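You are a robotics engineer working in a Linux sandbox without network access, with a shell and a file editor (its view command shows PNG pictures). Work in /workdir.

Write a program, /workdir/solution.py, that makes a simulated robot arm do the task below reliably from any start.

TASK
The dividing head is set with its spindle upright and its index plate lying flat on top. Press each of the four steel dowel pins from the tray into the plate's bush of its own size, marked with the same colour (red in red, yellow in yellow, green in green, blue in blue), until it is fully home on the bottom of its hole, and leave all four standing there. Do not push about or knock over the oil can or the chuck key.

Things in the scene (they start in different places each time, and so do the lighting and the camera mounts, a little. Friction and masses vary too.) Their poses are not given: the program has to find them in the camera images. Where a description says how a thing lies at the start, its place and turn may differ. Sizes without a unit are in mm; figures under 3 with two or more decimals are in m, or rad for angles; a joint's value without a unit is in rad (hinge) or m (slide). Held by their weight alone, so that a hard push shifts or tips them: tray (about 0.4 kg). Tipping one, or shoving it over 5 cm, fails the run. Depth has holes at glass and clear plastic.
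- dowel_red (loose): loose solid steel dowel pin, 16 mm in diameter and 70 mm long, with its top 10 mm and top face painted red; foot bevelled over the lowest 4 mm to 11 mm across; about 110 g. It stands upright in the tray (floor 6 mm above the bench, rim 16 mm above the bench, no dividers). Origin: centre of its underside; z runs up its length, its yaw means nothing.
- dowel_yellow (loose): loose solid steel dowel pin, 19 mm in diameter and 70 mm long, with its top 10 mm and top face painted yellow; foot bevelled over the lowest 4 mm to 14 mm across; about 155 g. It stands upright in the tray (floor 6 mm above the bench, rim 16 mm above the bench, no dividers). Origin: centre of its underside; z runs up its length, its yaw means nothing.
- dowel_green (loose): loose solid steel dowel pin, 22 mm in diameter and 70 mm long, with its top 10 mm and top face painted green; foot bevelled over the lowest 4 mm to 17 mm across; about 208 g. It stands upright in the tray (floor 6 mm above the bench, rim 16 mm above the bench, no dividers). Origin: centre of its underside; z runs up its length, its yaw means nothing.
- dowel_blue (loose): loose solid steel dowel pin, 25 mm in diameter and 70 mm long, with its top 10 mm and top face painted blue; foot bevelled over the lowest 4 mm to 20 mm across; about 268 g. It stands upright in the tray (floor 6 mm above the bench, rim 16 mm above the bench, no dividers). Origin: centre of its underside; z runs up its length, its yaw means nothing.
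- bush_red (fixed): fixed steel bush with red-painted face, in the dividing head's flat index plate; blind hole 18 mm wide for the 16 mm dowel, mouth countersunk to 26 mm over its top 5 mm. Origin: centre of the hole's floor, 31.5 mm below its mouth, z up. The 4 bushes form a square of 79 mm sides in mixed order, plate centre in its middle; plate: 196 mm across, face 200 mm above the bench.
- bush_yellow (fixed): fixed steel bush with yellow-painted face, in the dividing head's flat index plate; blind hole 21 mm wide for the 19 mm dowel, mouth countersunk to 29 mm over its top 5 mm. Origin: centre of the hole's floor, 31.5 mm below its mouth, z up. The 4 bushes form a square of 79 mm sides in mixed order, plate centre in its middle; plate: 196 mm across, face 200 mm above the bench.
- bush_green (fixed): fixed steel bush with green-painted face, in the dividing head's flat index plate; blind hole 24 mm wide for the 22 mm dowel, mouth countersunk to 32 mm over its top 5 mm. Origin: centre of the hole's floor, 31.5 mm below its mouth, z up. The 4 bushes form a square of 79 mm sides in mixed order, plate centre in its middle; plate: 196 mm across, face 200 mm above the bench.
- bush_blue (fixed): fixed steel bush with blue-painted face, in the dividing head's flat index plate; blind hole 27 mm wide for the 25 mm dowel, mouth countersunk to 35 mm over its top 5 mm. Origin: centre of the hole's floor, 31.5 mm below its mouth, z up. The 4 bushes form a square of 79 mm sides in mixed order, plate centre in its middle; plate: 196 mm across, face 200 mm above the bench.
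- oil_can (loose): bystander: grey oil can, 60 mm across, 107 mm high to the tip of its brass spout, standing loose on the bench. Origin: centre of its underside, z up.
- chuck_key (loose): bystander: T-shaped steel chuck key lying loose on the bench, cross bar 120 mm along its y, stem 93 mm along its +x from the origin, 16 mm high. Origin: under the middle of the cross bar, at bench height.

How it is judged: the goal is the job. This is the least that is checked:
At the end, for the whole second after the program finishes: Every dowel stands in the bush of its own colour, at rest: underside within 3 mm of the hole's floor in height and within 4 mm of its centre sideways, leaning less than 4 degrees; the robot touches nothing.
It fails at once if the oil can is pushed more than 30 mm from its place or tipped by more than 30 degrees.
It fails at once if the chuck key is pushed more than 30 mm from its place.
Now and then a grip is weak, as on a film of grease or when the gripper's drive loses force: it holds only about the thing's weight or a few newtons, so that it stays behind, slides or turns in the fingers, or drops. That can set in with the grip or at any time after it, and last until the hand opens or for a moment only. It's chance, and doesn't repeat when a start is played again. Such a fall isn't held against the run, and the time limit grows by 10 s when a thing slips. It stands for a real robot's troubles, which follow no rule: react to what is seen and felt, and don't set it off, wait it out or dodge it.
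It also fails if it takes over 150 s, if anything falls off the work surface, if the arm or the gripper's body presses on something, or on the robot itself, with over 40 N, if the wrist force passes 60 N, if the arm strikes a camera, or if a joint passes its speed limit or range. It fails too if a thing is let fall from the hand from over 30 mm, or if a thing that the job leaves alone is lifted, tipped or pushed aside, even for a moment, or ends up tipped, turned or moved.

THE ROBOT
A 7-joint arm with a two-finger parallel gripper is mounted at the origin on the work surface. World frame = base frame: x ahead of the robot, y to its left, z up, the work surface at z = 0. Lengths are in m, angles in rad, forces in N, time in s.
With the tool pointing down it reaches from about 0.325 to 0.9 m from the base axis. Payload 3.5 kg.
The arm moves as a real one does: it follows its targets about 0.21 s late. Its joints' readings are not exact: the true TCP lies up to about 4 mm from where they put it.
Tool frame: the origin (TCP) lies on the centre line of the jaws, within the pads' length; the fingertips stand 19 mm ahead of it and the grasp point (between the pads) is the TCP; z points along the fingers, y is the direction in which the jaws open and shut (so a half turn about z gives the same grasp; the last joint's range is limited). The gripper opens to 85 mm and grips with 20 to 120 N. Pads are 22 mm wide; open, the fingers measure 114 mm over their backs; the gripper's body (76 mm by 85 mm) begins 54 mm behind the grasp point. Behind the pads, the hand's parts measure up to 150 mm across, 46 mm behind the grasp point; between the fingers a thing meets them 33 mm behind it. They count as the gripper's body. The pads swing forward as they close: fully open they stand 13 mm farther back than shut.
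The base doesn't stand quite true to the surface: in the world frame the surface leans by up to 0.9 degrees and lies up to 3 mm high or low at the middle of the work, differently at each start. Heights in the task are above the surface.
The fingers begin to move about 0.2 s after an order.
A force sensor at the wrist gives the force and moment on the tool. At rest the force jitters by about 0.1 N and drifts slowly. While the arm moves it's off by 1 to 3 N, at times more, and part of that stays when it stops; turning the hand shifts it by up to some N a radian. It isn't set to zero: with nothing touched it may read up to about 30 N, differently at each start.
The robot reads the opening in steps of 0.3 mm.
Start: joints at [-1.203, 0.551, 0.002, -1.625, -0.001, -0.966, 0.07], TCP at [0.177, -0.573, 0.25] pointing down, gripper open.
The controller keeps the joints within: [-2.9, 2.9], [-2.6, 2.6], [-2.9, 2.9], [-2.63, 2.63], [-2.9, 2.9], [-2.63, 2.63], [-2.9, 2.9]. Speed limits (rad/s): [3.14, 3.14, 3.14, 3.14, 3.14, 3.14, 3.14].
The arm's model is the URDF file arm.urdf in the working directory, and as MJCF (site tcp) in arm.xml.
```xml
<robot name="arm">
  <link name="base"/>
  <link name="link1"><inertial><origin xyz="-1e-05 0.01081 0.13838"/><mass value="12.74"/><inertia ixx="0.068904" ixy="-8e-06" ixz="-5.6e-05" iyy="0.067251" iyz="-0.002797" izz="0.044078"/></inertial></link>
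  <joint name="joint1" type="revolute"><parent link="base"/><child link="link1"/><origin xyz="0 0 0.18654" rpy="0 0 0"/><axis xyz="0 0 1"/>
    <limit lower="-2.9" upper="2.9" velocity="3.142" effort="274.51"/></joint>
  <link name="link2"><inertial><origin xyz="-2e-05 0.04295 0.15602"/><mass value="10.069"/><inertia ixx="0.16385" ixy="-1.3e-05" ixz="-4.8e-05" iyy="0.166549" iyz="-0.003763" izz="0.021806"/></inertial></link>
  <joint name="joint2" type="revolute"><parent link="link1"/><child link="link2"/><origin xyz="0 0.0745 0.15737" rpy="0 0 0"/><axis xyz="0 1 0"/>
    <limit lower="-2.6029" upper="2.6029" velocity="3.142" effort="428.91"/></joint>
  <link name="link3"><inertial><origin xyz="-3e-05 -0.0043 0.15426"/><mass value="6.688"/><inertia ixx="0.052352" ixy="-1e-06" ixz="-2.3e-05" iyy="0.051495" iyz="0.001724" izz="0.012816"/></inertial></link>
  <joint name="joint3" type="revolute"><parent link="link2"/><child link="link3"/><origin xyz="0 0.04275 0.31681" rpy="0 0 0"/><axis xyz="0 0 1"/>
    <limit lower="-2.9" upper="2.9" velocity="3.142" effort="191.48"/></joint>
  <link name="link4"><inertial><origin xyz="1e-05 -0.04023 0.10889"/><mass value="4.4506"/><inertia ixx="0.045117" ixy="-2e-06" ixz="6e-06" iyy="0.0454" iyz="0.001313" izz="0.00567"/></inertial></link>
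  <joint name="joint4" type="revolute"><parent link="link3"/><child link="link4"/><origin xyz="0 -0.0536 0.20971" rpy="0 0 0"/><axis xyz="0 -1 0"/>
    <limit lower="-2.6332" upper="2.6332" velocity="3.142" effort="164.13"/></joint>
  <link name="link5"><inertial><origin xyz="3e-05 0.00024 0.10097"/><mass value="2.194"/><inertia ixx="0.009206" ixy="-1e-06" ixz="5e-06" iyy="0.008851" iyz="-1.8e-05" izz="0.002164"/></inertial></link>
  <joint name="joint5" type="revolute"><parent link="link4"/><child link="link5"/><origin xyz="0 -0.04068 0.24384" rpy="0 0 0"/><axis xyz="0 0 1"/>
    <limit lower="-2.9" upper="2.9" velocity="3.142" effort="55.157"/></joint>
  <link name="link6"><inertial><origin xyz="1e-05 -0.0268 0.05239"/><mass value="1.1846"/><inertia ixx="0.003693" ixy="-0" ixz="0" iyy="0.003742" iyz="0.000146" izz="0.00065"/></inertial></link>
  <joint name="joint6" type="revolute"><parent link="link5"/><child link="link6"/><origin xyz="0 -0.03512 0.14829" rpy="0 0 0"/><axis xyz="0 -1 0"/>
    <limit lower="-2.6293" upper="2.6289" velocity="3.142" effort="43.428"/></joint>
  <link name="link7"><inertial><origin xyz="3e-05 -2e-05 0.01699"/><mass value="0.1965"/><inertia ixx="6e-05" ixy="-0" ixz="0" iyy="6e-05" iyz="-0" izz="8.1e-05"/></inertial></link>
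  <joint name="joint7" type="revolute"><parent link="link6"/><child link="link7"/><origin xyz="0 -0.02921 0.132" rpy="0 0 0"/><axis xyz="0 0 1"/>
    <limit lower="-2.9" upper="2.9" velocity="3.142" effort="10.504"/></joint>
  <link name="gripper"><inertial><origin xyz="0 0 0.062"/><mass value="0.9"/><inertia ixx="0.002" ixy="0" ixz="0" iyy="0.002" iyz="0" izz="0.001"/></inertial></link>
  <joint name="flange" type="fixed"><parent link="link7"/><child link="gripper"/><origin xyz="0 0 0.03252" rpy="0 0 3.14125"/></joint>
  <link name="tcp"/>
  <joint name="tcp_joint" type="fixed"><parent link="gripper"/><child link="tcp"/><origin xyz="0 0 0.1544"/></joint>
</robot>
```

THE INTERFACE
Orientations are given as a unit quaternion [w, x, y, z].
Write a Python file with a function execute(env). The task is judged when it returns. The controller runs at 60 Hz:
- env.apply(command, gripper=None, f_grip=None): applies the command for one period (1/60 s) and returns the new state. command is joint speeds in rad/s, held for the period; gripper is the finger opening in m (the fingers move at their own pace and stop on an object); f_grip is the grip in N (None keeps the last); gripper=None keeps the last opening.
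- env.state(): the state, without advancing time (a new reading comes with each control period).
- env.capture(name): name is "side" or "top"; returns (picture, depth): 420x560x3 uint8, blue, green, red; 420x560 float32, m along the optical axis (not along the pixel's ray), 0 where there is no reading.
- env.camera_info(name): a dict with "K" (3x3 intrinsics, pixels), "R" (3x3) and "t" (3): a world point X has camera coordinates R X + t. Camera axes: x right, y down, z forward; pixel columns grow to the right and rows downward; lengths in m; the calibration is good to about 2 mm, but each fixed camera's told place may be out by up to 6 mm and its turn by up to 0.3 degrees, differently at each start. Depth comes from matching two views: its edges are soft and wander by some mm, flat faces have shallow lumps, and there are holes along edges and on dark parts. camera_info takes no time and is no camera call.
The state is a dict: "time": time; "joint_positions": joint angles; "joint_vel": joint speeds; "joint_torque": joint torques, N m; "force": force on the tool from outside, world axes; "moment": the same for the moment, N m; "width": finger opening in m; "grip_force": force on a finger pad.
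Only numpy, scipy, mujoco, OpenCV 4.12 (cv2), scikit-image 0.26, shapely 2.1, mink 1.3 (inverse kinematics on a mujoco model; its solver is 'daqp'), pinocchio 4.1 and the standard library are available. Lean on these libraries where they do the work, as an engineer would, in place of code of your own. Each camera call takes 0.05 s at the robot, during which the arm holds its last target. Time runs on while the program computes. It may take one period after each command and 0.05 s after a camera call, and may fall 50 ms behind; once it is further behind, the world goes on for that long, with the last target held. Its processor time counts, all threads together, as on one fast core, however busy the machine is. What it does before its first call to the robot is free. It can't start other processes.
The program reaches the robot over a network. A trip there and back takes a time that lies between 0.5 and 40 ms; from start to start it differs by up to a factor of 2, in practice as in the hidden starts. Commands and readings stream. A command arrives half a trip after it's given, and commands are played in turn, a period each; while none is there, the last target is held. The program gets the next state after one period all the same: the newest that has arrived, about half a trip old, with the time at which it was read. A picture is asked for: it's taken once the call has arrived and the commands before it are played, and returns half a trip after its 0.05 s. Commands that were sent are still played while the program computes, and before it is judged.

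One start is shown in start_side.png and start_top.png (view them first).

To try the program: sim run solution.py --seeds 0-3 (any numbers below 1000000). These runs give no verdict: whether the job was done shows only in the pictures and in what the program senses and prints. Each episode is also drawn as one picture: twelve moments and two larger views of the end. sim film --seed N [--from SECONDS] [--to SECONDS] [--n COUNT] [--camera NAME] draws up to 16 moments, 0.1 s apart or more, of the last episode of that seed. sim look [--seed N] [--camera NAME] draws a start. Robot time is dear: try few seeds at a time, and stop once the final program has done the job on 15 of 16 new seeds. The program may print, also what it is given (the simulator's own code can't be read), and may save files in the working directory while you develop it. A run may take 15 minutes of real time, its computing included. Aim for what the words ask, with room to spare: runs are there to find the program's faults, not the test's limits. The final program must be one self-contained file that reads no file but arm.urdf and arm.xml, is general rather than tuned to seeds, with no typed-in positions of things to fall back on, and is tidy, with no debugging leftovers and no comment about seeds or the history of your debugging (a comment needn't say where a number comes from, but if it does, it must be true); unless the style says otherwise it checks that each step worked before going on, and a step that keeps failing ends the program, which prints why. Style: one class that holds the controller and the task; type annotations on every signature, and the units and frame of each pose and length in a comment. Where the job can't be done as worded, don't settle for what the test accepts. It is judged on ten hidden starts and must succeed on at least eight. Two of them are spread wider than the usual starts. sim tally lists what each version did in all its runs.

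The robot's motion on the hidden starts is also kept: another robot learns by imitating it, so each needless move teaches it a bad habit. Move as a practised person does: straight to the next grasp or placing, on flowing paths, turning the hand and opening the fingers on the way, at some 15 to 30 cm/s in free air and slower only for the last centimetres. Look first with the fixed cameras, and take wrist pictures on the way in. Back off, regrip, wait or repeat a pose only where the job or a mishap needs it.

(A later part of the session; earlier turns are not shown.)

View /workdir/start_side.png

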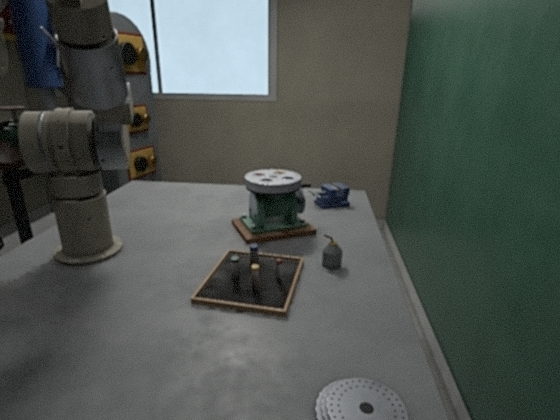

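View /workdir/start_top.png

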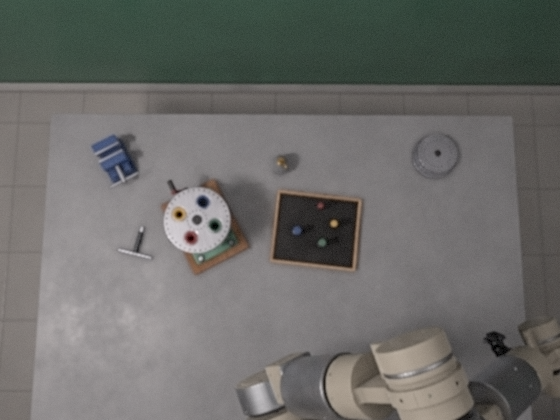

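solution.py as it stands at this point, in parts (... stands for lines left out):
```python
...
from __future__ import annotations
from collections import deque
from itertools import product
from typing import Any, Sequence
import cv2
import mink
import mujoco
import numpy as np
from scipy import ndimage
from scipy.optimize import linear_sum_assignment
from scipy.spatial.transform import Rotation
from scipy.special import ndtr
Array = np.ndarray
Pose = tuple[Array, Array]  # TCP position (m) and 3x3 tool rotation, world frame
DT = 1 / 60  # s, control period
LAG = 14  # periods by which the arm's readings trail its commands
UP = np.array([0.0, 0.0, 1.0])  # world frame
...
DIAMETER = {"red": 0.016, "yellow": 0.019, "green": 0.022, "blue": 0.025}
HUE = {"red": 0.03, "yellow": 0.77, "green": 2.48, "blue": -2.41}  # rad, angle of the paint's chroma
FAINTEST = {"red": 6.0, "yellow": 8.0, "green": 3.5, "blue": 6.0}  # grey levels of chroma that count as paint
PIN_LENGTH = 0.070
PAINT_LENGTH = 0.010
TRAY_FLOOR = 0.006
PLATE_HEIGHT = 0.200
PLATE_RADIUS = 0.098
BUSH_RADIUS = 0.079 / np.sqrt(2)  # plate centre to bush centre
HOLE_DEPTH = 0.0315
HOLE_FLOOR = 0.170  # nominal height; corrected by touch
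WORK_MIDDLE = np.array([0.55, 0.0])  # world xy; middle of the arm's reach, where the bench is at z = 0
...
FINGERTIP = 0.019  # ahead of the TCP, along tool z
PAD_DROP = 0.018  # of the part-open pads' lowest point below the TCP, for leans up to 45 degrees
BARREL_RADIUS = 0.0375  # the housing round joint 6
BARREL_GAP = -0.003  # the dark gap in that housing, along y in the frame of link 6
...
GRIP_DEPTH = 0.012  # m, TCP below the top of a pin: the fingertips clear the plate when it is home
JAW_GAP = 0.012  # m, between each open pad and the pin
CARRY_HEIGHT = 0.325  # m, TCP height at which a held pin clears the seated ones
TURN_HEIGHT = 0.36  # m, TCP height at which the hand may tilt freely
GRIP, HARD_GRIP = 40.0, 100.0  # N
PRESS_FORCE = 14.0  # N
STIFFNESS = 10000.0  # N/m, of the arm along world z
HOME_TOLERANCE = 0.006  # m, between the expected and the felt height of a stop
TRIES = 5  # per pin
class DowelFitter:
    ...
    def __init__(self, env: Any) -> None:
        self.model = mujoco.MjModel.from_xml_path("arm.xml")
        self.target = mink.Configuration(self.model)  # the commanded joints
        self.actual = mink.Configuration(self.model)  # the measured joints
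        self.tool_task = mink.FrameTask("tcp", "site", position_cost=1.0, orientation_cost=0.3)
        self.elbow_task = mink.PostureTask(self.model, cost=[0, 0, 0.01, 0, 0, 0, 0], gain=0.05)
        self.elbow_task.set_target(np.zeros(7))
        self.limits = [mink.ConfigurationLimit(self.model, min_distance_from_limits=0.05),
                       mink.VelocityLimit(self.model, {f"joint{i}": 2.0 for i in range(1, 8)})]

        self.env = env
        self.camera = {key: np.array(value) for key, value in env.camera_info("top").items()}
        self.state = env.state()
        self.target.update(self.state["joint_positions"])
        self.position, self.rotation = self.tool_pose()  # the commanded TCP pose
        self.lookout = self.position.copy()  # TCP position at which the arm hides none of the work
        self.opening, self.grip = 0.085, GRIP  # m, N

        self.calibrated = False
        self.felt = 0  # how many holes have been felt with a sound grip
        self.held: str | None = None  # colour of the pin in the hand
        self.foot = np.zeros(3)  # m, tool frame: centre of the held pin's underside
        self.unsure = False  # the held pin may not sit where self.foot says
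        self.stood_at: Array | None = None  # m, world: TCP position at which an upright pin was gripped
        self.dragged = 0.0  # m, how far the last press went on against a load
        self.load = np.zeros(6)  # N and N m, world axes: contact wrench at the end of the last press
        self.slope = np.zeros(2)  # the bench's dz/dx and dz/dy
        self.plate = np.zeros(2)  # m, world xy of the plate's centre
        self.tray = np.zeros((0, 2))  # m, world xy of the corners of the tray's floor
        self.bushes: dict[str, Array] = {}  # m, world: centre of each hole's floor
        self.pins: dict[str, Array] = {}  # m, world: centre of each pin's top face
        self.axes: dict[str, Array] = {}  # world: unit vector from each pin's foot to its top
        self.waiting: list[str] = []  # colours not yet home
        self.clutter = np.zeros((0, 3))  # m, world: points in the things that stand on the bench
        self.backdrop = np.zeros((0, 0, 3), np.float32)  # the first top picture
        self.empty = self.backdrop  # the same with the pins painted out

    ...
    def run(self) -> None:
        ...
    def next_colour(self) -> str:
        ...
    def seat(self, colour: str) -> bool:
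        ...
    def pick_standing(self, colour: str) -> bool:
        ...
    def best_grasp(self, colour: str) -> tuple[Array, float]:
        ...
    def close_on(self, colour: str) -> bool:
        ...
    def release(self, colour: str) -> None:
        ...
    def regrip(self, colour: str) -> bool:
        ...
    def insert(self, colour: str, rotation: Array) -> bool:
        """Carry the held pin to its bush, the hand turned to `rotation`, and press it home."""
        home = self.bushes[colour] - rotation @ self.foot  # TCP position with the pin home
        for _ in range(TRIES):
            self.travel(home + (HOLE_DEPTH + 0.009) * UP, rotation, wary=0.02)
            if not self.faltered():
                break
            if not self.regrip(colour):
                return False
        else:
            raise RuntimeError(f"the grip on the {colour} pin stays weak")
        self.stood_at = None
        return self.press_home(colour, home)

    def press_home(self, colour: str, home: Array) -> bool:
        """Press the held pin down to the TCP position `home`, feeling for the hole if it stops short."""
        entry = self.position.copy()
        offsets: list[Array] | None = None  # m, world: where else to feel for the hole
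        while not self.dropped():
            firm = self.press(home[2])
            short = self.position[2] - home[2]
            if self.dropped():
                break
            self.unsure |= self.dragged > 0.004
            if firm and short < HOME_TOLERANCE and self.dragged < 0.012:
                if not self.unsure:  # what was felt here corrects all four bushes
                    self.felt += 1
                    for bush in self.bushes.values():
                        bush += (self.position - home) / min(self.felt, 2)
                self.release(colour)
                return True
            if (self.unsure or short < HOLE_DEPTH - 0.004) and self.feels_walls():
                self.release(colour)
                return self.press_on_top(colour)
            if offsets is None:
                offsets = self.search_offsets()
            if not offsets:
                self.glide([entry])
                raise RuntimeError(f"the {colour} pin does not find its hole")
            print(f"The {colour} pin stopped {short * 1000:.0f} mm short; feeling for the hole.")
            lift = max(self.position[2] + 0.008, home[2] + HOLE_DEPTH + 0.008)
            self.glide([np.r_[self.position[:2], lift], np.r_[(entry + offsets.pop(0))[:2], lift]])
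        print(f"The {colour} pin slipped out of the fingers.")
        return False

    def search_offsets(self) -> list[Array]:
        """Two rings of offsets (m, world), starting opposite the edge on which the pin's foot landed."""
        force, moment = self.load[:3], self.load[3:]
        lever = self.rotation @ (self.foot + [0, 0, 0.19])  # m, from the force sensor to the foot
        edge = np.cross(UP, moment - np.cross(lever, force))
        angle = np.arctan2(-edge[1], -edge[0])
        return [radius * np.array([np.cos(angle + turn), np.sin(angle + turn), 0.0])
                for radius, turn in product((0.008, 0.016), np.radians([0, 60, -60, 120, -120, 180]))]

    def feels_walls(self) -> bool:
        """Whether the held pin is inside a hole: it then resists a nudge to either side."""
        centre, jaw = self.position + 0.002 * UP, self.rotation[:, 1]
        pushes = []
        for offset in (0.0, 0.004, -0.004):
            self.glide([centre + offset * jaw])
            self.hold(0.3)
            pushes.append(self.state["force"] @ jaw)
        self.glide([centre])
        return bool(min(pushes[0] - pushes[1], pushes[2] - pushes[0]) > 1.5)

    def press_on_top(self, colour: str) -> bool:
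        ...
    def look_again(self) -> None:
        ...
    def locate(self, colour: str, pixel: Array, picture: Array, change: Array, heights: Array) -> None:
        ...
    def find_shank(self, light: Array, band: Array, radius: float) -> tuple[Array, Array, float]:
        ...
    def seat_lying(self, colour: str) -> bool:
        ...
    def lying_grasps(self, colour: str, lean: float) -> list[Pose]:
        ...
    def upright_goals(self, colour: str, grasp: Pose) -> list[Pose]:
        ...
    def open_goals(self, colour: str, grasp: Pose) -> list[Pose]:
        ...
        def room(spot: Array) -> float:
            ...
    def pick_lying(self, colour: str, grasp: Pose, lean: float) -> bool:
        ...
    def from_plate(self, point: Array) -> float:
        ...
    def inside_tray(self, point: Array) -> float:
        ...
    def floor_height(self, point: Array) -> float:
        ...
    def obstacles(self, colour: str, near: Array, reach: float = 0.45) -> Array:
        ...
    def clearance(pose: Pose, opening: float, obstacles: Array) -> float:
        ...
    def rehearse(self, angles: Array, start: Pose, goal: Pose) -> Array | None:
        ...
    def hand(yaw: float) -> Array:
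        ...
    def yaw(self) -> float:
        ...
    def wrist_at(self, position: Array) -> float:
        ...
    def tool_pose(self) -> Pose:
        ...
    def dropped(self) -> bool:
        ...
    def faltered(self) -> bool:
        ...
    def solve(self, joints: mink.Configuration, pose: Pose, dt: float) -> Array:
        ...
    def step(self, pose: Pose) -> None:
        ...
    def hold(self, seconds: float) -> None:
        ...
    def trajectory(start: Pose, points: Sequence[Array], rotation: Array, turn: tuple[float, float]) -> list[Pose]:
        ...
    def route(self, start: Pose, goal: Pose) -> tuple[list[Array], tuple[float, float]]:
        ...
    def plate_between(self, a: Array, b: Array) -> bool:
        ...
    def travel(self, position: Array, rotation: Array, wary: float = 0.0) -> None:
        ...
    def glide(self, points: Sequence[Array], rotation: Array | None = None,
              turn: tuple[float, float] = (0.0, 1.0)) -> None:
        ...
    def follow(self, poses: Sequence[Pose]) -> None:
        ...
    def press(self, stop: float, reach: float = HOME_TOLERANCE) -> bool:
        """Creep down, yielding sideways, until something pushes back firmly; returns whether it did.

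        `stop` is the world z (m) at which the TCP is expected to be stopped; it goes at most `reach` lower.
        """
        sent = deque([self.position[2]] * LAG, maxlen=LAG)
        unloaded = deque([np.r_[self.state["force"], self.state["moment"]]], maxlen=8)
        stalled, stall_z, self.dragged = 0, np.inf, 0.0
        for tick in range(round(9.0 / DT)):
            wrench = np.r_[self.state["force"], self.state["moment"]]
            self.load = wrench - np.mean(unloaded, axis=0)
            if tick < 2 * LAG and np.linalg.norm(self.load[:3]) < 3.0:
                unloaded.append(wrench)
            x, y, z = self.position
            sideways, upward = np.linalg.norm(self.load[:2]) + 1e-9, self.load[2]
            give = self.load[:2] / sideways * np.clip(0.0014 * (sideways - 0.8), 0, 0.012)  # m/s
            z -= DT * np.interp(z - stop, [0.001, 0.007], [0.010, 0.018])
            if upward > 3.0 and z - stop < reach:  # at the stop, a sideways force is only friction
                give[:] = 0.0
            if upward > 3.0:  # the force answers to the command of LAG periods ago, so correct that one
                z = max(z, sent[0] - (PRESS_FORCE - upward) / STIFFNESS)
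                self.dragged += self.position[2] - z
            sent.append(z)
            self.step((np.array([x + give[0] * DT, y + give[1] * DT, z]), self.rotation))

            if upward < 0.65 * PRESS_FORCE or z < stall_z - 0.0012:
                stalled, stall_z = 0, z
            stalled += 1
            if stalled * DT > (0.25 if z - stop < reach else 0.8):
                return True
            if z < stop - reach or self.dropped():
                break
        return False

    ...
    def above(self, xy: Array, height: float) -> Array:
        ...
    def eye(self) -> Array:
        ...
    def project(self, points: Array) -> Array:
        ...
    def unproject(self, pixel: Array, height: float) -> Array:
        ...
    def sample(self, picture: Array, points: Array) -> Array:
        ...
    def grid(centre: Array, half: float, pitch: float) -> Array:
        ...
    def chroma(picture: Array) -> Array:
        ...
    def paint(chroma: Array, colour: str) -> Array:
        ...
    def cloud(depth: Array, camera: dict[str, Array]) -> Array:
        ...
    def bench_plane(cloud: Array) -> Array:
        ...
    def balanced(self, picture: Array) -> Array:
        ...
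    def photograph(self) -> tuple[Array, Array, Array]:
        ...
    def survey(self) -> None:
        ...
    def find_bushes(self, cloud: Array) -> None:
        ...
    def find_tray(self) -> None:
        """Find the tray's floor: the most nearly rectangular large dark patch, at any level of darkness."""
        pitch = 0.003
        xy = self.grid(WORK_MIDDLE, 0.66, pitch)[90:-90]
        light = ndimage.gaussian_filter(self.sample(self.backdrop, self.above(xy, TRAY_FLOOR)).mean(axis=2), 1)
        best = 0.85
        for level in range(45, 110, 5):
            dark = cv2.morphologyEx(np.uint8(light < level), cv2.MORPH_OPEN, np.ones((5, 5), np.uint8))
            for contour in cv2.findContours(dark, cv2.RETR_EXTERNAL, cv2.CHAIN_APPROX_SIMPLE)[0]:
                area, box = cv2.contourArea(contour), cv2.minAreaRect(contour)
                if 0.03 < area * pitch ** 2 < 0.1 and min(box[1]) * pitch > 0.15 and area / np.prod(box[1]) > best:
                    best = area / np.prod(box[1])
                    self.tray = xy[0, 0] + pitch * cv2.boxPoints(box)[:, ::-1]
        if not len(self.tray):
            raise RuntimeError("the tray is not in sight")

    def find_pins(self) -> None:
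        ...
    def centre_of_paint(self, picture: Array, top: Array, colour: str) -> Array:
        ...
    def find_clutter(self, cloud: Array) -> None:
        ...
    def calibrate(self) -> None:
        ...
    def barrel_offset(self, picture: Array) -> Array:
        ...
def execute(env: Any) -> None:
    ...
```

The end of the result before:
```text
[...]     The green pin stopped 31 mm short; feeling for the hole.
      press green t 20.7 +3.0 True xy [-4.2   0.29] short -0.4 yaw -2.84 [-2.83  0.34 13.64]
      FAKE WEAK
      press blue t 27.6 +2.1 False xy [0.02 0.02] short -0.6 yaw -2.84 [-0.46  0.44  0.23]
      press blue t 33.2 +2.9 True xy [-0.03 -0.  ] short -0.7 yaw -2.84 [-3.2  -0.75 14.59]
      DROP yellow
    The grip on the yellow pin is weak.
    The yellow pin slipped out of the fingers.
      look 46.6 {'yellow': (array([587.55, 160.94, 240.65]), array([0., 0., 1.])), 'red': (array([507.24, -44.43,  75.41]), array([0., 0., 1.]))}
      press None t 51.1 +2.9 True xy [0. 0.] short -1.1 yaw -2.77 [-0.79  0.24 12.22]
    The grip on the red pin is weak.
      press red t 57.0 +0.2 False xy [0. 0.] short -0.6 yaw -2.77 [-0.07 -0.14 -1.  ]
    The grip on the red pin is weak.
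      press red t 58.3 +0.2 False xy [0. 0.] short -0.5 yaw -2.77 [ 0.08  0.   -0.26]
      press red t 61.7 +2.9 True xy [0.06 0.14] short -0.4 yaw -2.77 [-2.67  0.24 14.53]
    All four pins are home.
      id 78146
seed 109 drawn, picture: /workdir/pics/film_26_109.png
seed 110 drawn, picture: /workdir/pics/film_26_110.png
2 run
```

```bash
cd /workdir; python - <<'E'
s=open('solution.py').read()
def rep(a,b):
    global s
    assert s.count(a)==1,a
    s=s.replace(a,b)
i=s.index("    def search_offsets");j=s.index("    def feels_walls")
s=s[:i]+s[j:]
rep('''        offsets: list[Array] | None = None  # m, world: where else to feel for the hole
''','''        # Where else to feel for the hole (m, world): two rings, along the jaws first.
        offsets = [radius * np.array([np.cos(angle), np.sin(angle), 0.0]) for radius, angle
                   in product((0.008, 0.016), self.yaw() + np.radians([0, 180, 120, 60, 300, 240]))]
''')
rep('''            if offsets is None:
                offsets = self.search_offsets()
''','')
rep('''        self.load = np.zeros(6)  # N and N m, world axes: contact wrench at the end of the last press
''','')
rep('deque([np.r_[self.state["force"], self.state["moment"]]], maxlen=8)','deque([self.state["force"]], maxlen=8)')
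rep('''            wrench = np.r_[self.state["force"], self.state["moment"]]
            self.load = wrench - np.mean(unloaded, axis=0)
            if tick < 2 * LAG and np.linalg.norm(self.load[:3]) < 3.0:
                unloaded.append(wrench)
''','''            load = self.state["force"] - np.mean(unloaded, axis=0)  # N, world axes
            if tick < 2 * LAG and np.linalg.norm(load) < 3.0:  # the sensor is zeroed on the way in
                unloaded.append(self.state["force"])
''')
s=s.replace("self.load","load")
rep("        sent = deque([self.position[2]] * LAG, maxlen=LAG)\n","        sent = deque([self.position[2]] * LAG, maxlen=LAG)  # m, the latest commanded world z\n")
rep("self.position.copy()  # TCP position at which","self.position.copy()  # m, world: TCP position at which")
rep("  # the commanded TCP pose","  # the commanded TCP pose (m, world)")
rep("rotation @ self.foot  # TCP position","rotation @ self.foot  # m, world: TCP position")
rep("        xy = self.grid(WORK_MIDDLE, 0.66, pitch)[90:-90]\n","        xy = self.grid(WORK_MIDDLE, 0.66, pitch)[90:-90]  # wider than deep, like the bench\n")
rep("        pitch = 0.003\n","        pitch = 0.003  # m\n")
open('solution.py','w').write(s)
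E
awk 'length>120' solution.py; sed -n '/def seat_lying/,/def above/p' solution.py; sim run solution.py --seeds 200-207
```

```text
    def seat_lying(self, colour: str) -> bool:
        """Grip a fallen pin with the hand leaning 45 degrees, so that it can be turned upright.

        If there is no room for that, the pin is first laid down in the open.
        """
        self.opening = DIAMETER[colour] + 2 * JAW_GAP
        for lean in np.radians([45, 0, 20, -20, -40]):
            for grasp in self.lying_grasps(colour, lean):
                angles = self.rehearse(self.target.q, (self.position, self.rotation), grasp)
                if angles is None:
                    continue
                upright = lean > np.radians(40)
                goals = self.upright_goals(colour, grasp) if upright else self.open_goals(colour, grasp)
                goal = next((goal for goal in goals if self.rehearse(angles, grasp, goal) is not None), None)
                if goal is None:
                    continue
                if not self.pick_lying(colour, grasp, lean):
                    return False
                if upright:
                    return self.insert(colour, goal[1])
                self.travel(goal[0] + 0.015 * UP, goal[1])
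                self.press(goal[0][2], reach=0.012)
                self.release(colour)
                return False
        raise RuntimeError(f"the {colour} pin has fallen where the hand cannot get at it")

    def lying_grasps(self, colour: str, lean: float) -> list[Pose]:
        """Grasps with room for the hand, fingertips on the floor and the hand leaning to the pin's top end."""
        axis = self.axes[colour]
        yaw = np.arctan2(axis[1], axis[0]) + np.pi / 2
        rise = (PAD_DROP - DIAMETER[colour] / 2) * UP
        obstacles = self.obstacles(colour, self.pins[colour])
        obstacles = obstacles[obstacles[:, 2] > self.pins[colour][2] - 0.004]  # without what it lies on
        grasps = []
        for setback, flip in product((0.018, 0.026) if lean > np.radians(40) else (0.035, 0.05, 0.02), (0, np.pi)):
            position = self.pins[colour] - setback * axis + rise
            rotation = Rotation.from_rotvec(lean * np.cross(UP, axis)).as_matrix() @ self.hand(yaw + flip)
            if self.clearance((position, rotation), self.opening, obstacles) > 0.002:
                grasps.append((position, rotation))
        return grasps

    def upright_goals(self, colour: str, grasp: Pose) -> list[Pose]:
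        """Hand poses that hold the gripped pin upright in its bush, the least turn first."""
        axis = self.axes[colour]
        foot = grasp[1].T @ (self.pins[colour] - PIN_LENGTH * axis - grasp[0])  # tool frame
        raised = Rotation.from_rotvec(np.pi / 2 * np.cross(axis, UP)).as_matrix() @ grasp[1]
        obstacles = self.obstacles(colour, self.bushes[colour])
        goals = []
        for spin in np.radians(np.arange(0, 360, 20)):
            rotation = Rotation.from_rotvec(spin * UP).as_matrix() @ raised
            position = self.bushes[colour] - rotation @ foot + 0.01 * UP
            if self.clearance((position, rotation), self.opening, obstacles) > 0.004:
                goals.append((position, rotation))
        return sorted(goals, key=lambda goal: -np.trace(goal[1] @ grasp[1].T))

    def open_goals(self, colour: str, grasp: Pose) -> list[Pose]:
        """Hand poses that lay the gripped pin on open bench, its top end pointing away from the robot."""
        axis = self.axes[colour]
        spots = self.above(self.grid(WORK_MIDDLE - [0.1, 0], 0.12, 0.02).reshape(-1, 2) * [1, 3.5], PAD_DROP)
        things = self.obstacles(colour, spots.mean(axis=0), 1.0)[::3, :2]
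        spots = spots[(np.abs(np.linalg.norm(spots[:, :2], axis=1) - 0.48) < 0.1) & (spots[:, 1] < self.plate[1])]

        def room(spot: Array) -> float:
            outward = spot[:2] / np.linalg.norm(spot[:2])
            return min(abs(self.inside_tray(spot)) + 0.05,
                       *(np.linalg.norm(things - spot[:2] - d * outward, axis=1).min() for d in (0, 0.08)))

        goals = []
        for spot, slant in product(sorted(spots, key=room)[:-4:-1], (0.0, 0.9, -0.9)):
            spin = np.arctan2(spot[1], spot[0]) + slant - np.arctan2(axis[1], axis[0])
            goals.append((spot + self.floor_height(spot) * UP, Rotation.from_rotvec(spin * UP).as_matrix() @ grasp[1]))
        return goals

    def pick_lying(self, colour: str, grasp: Pose, lean: float) -> bool:
        """Feel for the floor on both sides of a fallen pin, and grip it just above that."""
        position, rotation = grasp
        self.travel(position + 0.028 * UP, rotation)
        self.press(position[2], reach=0.012)
        floor_error = min(self.tool_pose()[0][2] - position[2], 0.004)
        self.glide([np.r_[self.position[:2], self.tool_pose()[0][2] + 0.003]])
        self.hold(0.1)
        foot = self.pins[colour] - PIN_LENGTH * self.axes[colour] + floor_error * UP
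        self.foot, self.stood_at = rotation.T @ (foot - self.position), None
        gripped = self.close_on(colour)
        self.unsure = True
        return gripped

    # ------------------------------------------------------------------ room to move

    def from_plate(self, point: Array) -> float:
        """Level distance (m) of a world point from the plate's centre."""
        return float(np.linalg.norm(point[:2] - self.plate))

    def inside_tray(self, point: Array) -> float:
        """Level distance (m) of a world point from the edge of the tray's floor; negative outside."""
        return cv2.pointPolygonTest(np.float32(self.tray), (float(point[0]), float(point[1])), True)

    def floor_height(self, point: Array) -> float:
        """Height (m) of the tray's floor or the bench, whichever is under a world point."""
        return TRAY_FLOOR if self.inside_tray(point) > 0 else 0.0

    def obstacles(self, colour: str, near: Array, reach: float = 0.45) -> Array:
        """World points (m) in everything but this pin, within `reach` of a point."""
        points = [self.clutter]
        ring = np.linspace(0, 2 * np.pi, 12, endpoint=False)[:, None, None]
        for other in DIAMETER:
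            if other == colour or (other in self.waiting and other not in self.pins):
                continue
            top, axis = self.bushes[other] + PIN_LENGTH * UP, UP
            if other in self.waiting:
                top, axis = self.pins[other], self.axes[other]
            side = np.array([1.0, 0, 0]) if axis[2] > 0.5 else UP
            skin = DIAMETER[other] / 2 * (np.cos(ring) * side + np.sin(ring) * np.cross(axis, side))
            points.append((top + skin - np.linspace(0, PIN_LENGTH, 8)[:, None] * axis).reshape(-1, 3))
        points = np.vstack(points)
        return points[np.linalg.norm(points[:, :2] - near[:2], axis=1) < reach]

    @staticmethod
    def clearance(pose: Pose, opening: float, obstacles: Array) -> float:
        """Least distance (m) from the hand and wrist at a pose to any of the world points."""
        # Boxes in the tool frame, m: half size along x and along y, then the range of z.
        boxes = [(0.012, opening / 2 + 0.016, -0.02, FINGERTIP), (0.019, opening / 2 + 0.03, -0.046, -0.02),
                 (0.019, 0.075, -0.09, -0.046), (0.043, 0.043, -0.28, -0.054), (0.13, 0.13, -0.37, -0.28)]
        local = (obstacles - pose[0]) @ pose[1]
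        local[:, :2] = np.abs(local[:, :2])
        return min(np.linalg.norm(local - np.clip(local, [0, 0, back], [x, y, front]), axis=1).min(initial=1.0)
                   for x, y, back, front in boxes)

    def rehearse(self, angles: Array, start: Pose, goal: Pose) -> Array | None:
        """The joint angles after travelling between two poses; None if the arm could not follow."""
        joints = mink.Configuration(self.model, angles)
        points, turn = self.route(start, goal)
        for pose in self.trajectory(start, points, goal[1], turn)[::6]:
            for _ in range(2):
                self.solve(joints, pose, 3 * DT)
            error = np.linalg.norm(self.tool_task.compute_error(joints).reshape(2, 3), axis=1)
            wrist_straight = joints.q[5] > -0.2
            if error[0] > 0.003 or error[1] > 0.03 or wrist_straight or np.abs(joints.q).max() > 2.75:
                return None
        return joints.q

    # ------------------------------------------------------------------ motion

    @staticmethod
    def hand(yaw: float) -> Array:
        """Tool rotation pointing down, with the jaws opening along the world heading `yaw`."""
        c, s = np.cos(yaw), np.sin(yaw)
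        return np.array([[-s, c, 0.0], [c, s, 0.0], [0.0, 0.0, -1.0]])

    def yaw(self) -> float:
        """The world heading along which the jaws now open."""
        return float(np.arctan2(self.rotation[1, 1], self.rotation[0, 1]))

    def wrist_at(self, position: Array) -> float:
        """Roughly the last joint's angle if the hand, pointing down, kept its yaw to a world position."""
        swing = np.arctan2(position[1], position[0]) - np.arctan2(self.position[1], self.position[0])
        return float(self.target.q[4] + self.target.q[6] + swing)

    def tool_pose(self) -> Pose:
        """The TCP pose according to the joint readings."""
        self.actual.update(self.state["joint_positions"])
        site = self.actual.data.site("tcp")
        return site.xpos.copy(), site.xmat.reshape(3, 3).copy()

    def dropped(self) -> bool:
        """Whether the fingers have shut past the pin that they were holding."""
        return self.held is not None and self.state["width"] < DIAMETER[self.held] - 0.006

    def faltered(self) -> bool:
        """Whether the grip has turned weak while the pin is still close above the place where it stood."""
        return (self.held is not None and self.unsure and self.stood_at is not None
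                and np.linalg.norm(self.position - self.stood_at) < 0.06)

    def solve(self, joints: mink.Configuration, pose: Pose, dt: float) -> Array:
        """Advance `joints` towards a pose for dt seconds; returns the joint speeds (rad/s)."""
        self.tool_task.set_target(mink.SE3.from_rotation_and_translation(mink.SO3.from_matrix(pose[1]), pose[0]))
        speeds = mink.solve_ik(joints, [self.tool_task, self.elbow_task], dt, "daqp", 1e-6, limits=self.limits)
        joints.integrate_inplace(speeds, dt)
        return speeds

    def step(self, pose: Pose) -> None:
        """Command a pose for one period, and squeeze harder if the grip is felt to fade."""
        self.position, self.rotation = pose
        self.state = self.env.apply(self.solve(self.target, pose, DT), self.opening, self.grip)
        if self.held and self.grip == GRIP and self.state["grip_force"] < 0.87 * GRIP:
            print(f"The grip on the {self.held} pin is weak.")
            self.grip, self.unsure = HARD_GRIP, True

    def hold(self, seconds: float) -> None:
        """Keep the commanded pose."""
        for _ in range(round(seconds / DT)):
            self.step((self.position, self.rotation))

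    @staticmethod
    def trajectory(start: Pose, points: Sequence[Array], rotation: Array, turn: tuple[float, float]) -> list[Pose]:
        """One pose per period along world points, with rounded corners and a slow start and end.

        The hand turns to `rotation` between the two shares of the way given by `turn`.
        """
        corners = np.array([start[0], *points])
        u = np.linspace(0, 1, 20)[:, None]
        pieces = [corners[:1]]
        for before, corner, after in zip(corners, corners[1:], corners[2:]):
            a, b = (corner + (p - corner) * min(0.5, 0.06 / (np.linalg.norm(p - corner) + 1e-9))
                    for p in (before, after))
            pieces.append((1 - u) ** 2 * a + 2 * u * (1 - u) * corner + u ** 2 * b)
        path = np.vstack(pieces + [corners[-1:]])
        along = np.r_[0, np.cumsum(np.linalg.norm(np.diff(path, axis=0), axis=1) + 1e-9)]
        length = along[-1]

        swing = Rotation.from_matrix(rotation @ start[1].T).as_rotvec()
        cruise = min(0.28, 0.9 * length * (turn[1] - turn[0]) / (np.linalg.norm(swing) + 1e-9))  # m/s
        strides, done = [], 0.0
        while done < length:
            strides.append(DT * min(cruise, 0.08 + 5 * done, 0.06 + 3 * (length - done)))
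            done += strides[-1]
        shares = np.cumsum(np.convolve(strides, np.hanning(int(np.clip(len(strides), 14, 26)))))
        shares /= shares[-1]
        turned = np.clip((shares - turn[0]) / (turn[1] - turn[0]), 0, 1)
        positions = np.column_stack([np.interp(shares * length, along, axis) for axis in path.T])
        rotations = Rotation.from_rotvec(np.outer(turned ** 2 * (3 - 2 * turned), swing)).as_matrix() @ start[1]
        return list(zip(positions, rotations))

    def route(self, start: Pose, goal: Pose) -> tuple[list[Array], tuple[float, float]]:
        """World points that lead up, over the plate's edge and down, and where on them to turn the hand."""
        a, b = start[0], goal[0]
        if max(start[1][2, 2], goal[1][2, 2]) > -0.99:
            points = [self.above(a[:2], TURN_HEIGHT), self.above(b[:2], TURN_HEIGHT), b]
            lead_in, lead_out = max(0.30 - a[2], 0.03), max(0.30 - b[2], 0.03)
        else:
            high = CARRY_HEIGHT if self.held else CARRY_HEIGHT - 0.015
            lift = 0.14 if self.held else 0.11
            off_plate = [self.from_plate(p) > 0.22 for p in (a, b)]
            points = [self.above(p[:2], min(high, p[2] + lift) if off else high) for p, off in zip((a, b), off_plate)]
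            if off_plate[0] != off_plate[1]:
                outward = (a if off_plate[0] else b)[:2] - self.plate
                points.insert(1, self.above(self.plate + 0.15 * outward / np.linalg.norm(outward), high - 0.01))
            elif all(off_plate) and self.plate_between(a, b):
                points = [self.above(p[:2], high) for p in (a, b)]
            points.append(b)
            lead_in, lead_out = 0.05, 0.08
        length = np.linalg.norm(np.diff([a, *points], axis=0), axis=1).sum() + 1e-9
        return points, (min(lead_in / length, 0.4), max(1 - lead_out / length, 0.6))

    def plate_between(self, a: Array, b: Array) -> bool:
        """Whether the straight way between two world points passes close to the dividing head."""
        return min(self.from_plate(point) for point in np.linspace(a, b, 20)) < 0.2

    def travel(self, position: Array, rotation: Array, wary: float = 0.0) -> None:
        """Move to a pose, clear of everything; stop `wary` (m) above it if the held pin may have slid."""
        start = (self.position, self.rotation)
        points, turn = self.route(start, (position, rotation))
        poses = self.trajectory(start, points, rotation, turn)
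        last_stretch = sum(np.linalg.norm(pose[0] - position) < wary for pose in poses)
        self.follow(poses[:len(poses) - last_stretch])
        if not (self.unsure or self.dropped()):
            self.follow(poses[len(poses) - last_stretch:])

    def glide(self, points: Sequence[Array], rotation: Array | None = None,
              turn: tuple[float, float] = (0.0, 1.0)) -> None:
        """Move through world points, turning the hand to `rotation` on the way."""
        rotation = self.rotation if rotation is None else rotation
        self.follow(self.trajectory((self.position, self.rotation), points, rotation, turn))

    def follow(self, poses: Sequence[Pose]) -> None:
        """Play a trajectory; break off if the grip falters at the lift or the pin falls out."""
        for pose in poses:
            if self.faltered():
                return
            stride = pose[0] - self.position
            self.step(pose)
            if self.dropped():
                stride[2] = max(stride[2], 0.0)  # the pin may be standing underneath
                for fade in np.linspace(1, 0, 12):
                    self.step((self.position + fade * stride, self.rotation))
                return

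    def press(self, stop: float, reach: float = HOME_TOLERANCE) -> bool:
        """Creep down, yielding sideways, until something pushes back firmly; returns whether it did.

        `stop` is the world z (m) at which the TCP is expected to be stopped; it goes at most `reach` lower.
        """
        sent = deque([self.position[2]] * LAG, maxlen=LAG)  # m, the latest commanded world z
        unloaded = deque([self.state["force"]], maxlen=8)
        stalled, stall_z, self.dragged = 0, np.inf, 0.0
        for tick in range(round(9.0 / DT)):
            load = self.state["force"] - np.mean(unloaded, axis=0)  # N, world axes
            if tick < 2 * LAG and np.linalg.norm(load) < 3.0:  # the sensor is zeroed on the way in
                unloaded.append(self.state["force"])
            x, y, z = self.position
            sideways, upward = np.linalg.norm(load[:2]) + 1e-9, load[2]
            give = load[:2] / sideways * np.clip(0.0014 * (sideways - 0.8), 0, 0.012)  # m/s
            z -= DT * np.interp(z - stop, [0.001, 0.007], [0.010, 0.018])
            if upward > 3.0 and z - stop < reach:  # at the stop, a sideways force is only friction
                give[:] = 0.0
            if upward > 3.0:  # the force answers to the command of LAG periods ago, so correct that one
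                z = max(z, sent[0] - (PRESS_FORCE - upward) / STIFFNESS)
                self.dragged += self.position[2] - z
            sent.append(z)
            self.step((np.array([x + give[0] * DT, y + give[1] * DT, z]), self.rotation))

            if upward < 0.65 * PRESS_FORCE or z < stall_z - 0.0012:
                stalled, stall_z = 0, z
            stalled += 1
            if stalled * DT > (0.25 if z - stop < reach else 0.8):
                return True
            if z < stop - reach or self.dropped():
                break
        return False

    # ------------------------------------------------------------------ seeing

    def above(self, xy: Array, height: float) -> Array:
seed 200: ran (43.0 s, 0.09 s of it while the program computed)
  peaks (forces smoothed over 0.04 s; joint_speed as a share of its limit): {'wrist_N': 14.07, 'joint_speed': 0.17}
  printed:
    The grip on the blue pin is weak.
    All four pins are home.
seed 201: ran (43.99 s, 0.05 s of it while the program computed)
  peaks (forces smoothed over 0.04 s; joint_speed as a share of its limit): {'wrist_N': 14.45, 'joint_speed': 0.18}
  printed:
    All four pins are home.
seed 202: ran (52.89 s, 0.1 s of it while the program computed)
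  peaks (forces smoothed over 0.04 s; joint_speed as a share of its limit): {'wrist_N': 14.71, 'joint_speed': 0.21}
  printed:
    The grip on the green pin is weak.
    The grip on the yellow pin is weak.
    All four pins are home.
seed 203: ran (43.09 s, 0.05 s of it while the program computed)
  peaks (forces smoothed over 0.04 s; joint_speed as a share of its limit): {'wrist_N': 14.62, 'joint_speed': 0.27}
  printed:
    The grip on the yellow pin is weak.
    All four pins are home.
seed 204: ran (43.13 s, 0.07 s of it while the program computed)
  peaks (forces smoothed over 0.04 s; joint_speed as a share of its limit): {'wrist_N': 16.03, 'joint_speed': 0.2}
  printed:
    All four pins are home.
seed 205: ran (41.18 s, 0.07 s of it while the program computed)
  peaks (forces smoothed over 0.04 s; joint_speed as a share of its limit): {'wrist_N': 16.19, 'joint_speed': 0.25}
  printed:
    All four pins are home.
seed 206: ran (41.39 s, 0.08 s of it while the program computed)
  peaks (forces smoothed over 0.04 s; joint_speed as a share of its limit): {'wrist_N': 15.66, 'joint_speed': 0.18}
  printed:
    The grip on the blue pin is weak.
    All four pins are home.
seed 207: ran (45.04 s, 0.07 s of it while the program computed)
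  peaks (forces smoothed over 0.04 s; joint_speed as a share of its limit): {'wrist_N': 14.47, 'joint_speed': 0.23}
  printed:
    The grip on the green pin is weak.
    All four pins are home.
seed 200 drawn, picture: /workdir/pics/film_34_200.png
seed 201 drawn, picture: /workdir/pics/film_34_201.png
seed 202 drawn, picture: /workdir/pics/film_34_202.png
seed 203 drawn, picture: /workdir/pics/film_34_203.png
seed 204 drawn, picture: /workdir/pics/film_34_204.png
seed 205 drawn, picture: /workdir/pics/film_34_205.png
seed 206 drawn, picture: /workdir/pics/film_34_206.png
seed 207 drawn, picture: /workdir/pics/film_34_207.png
8 run
```

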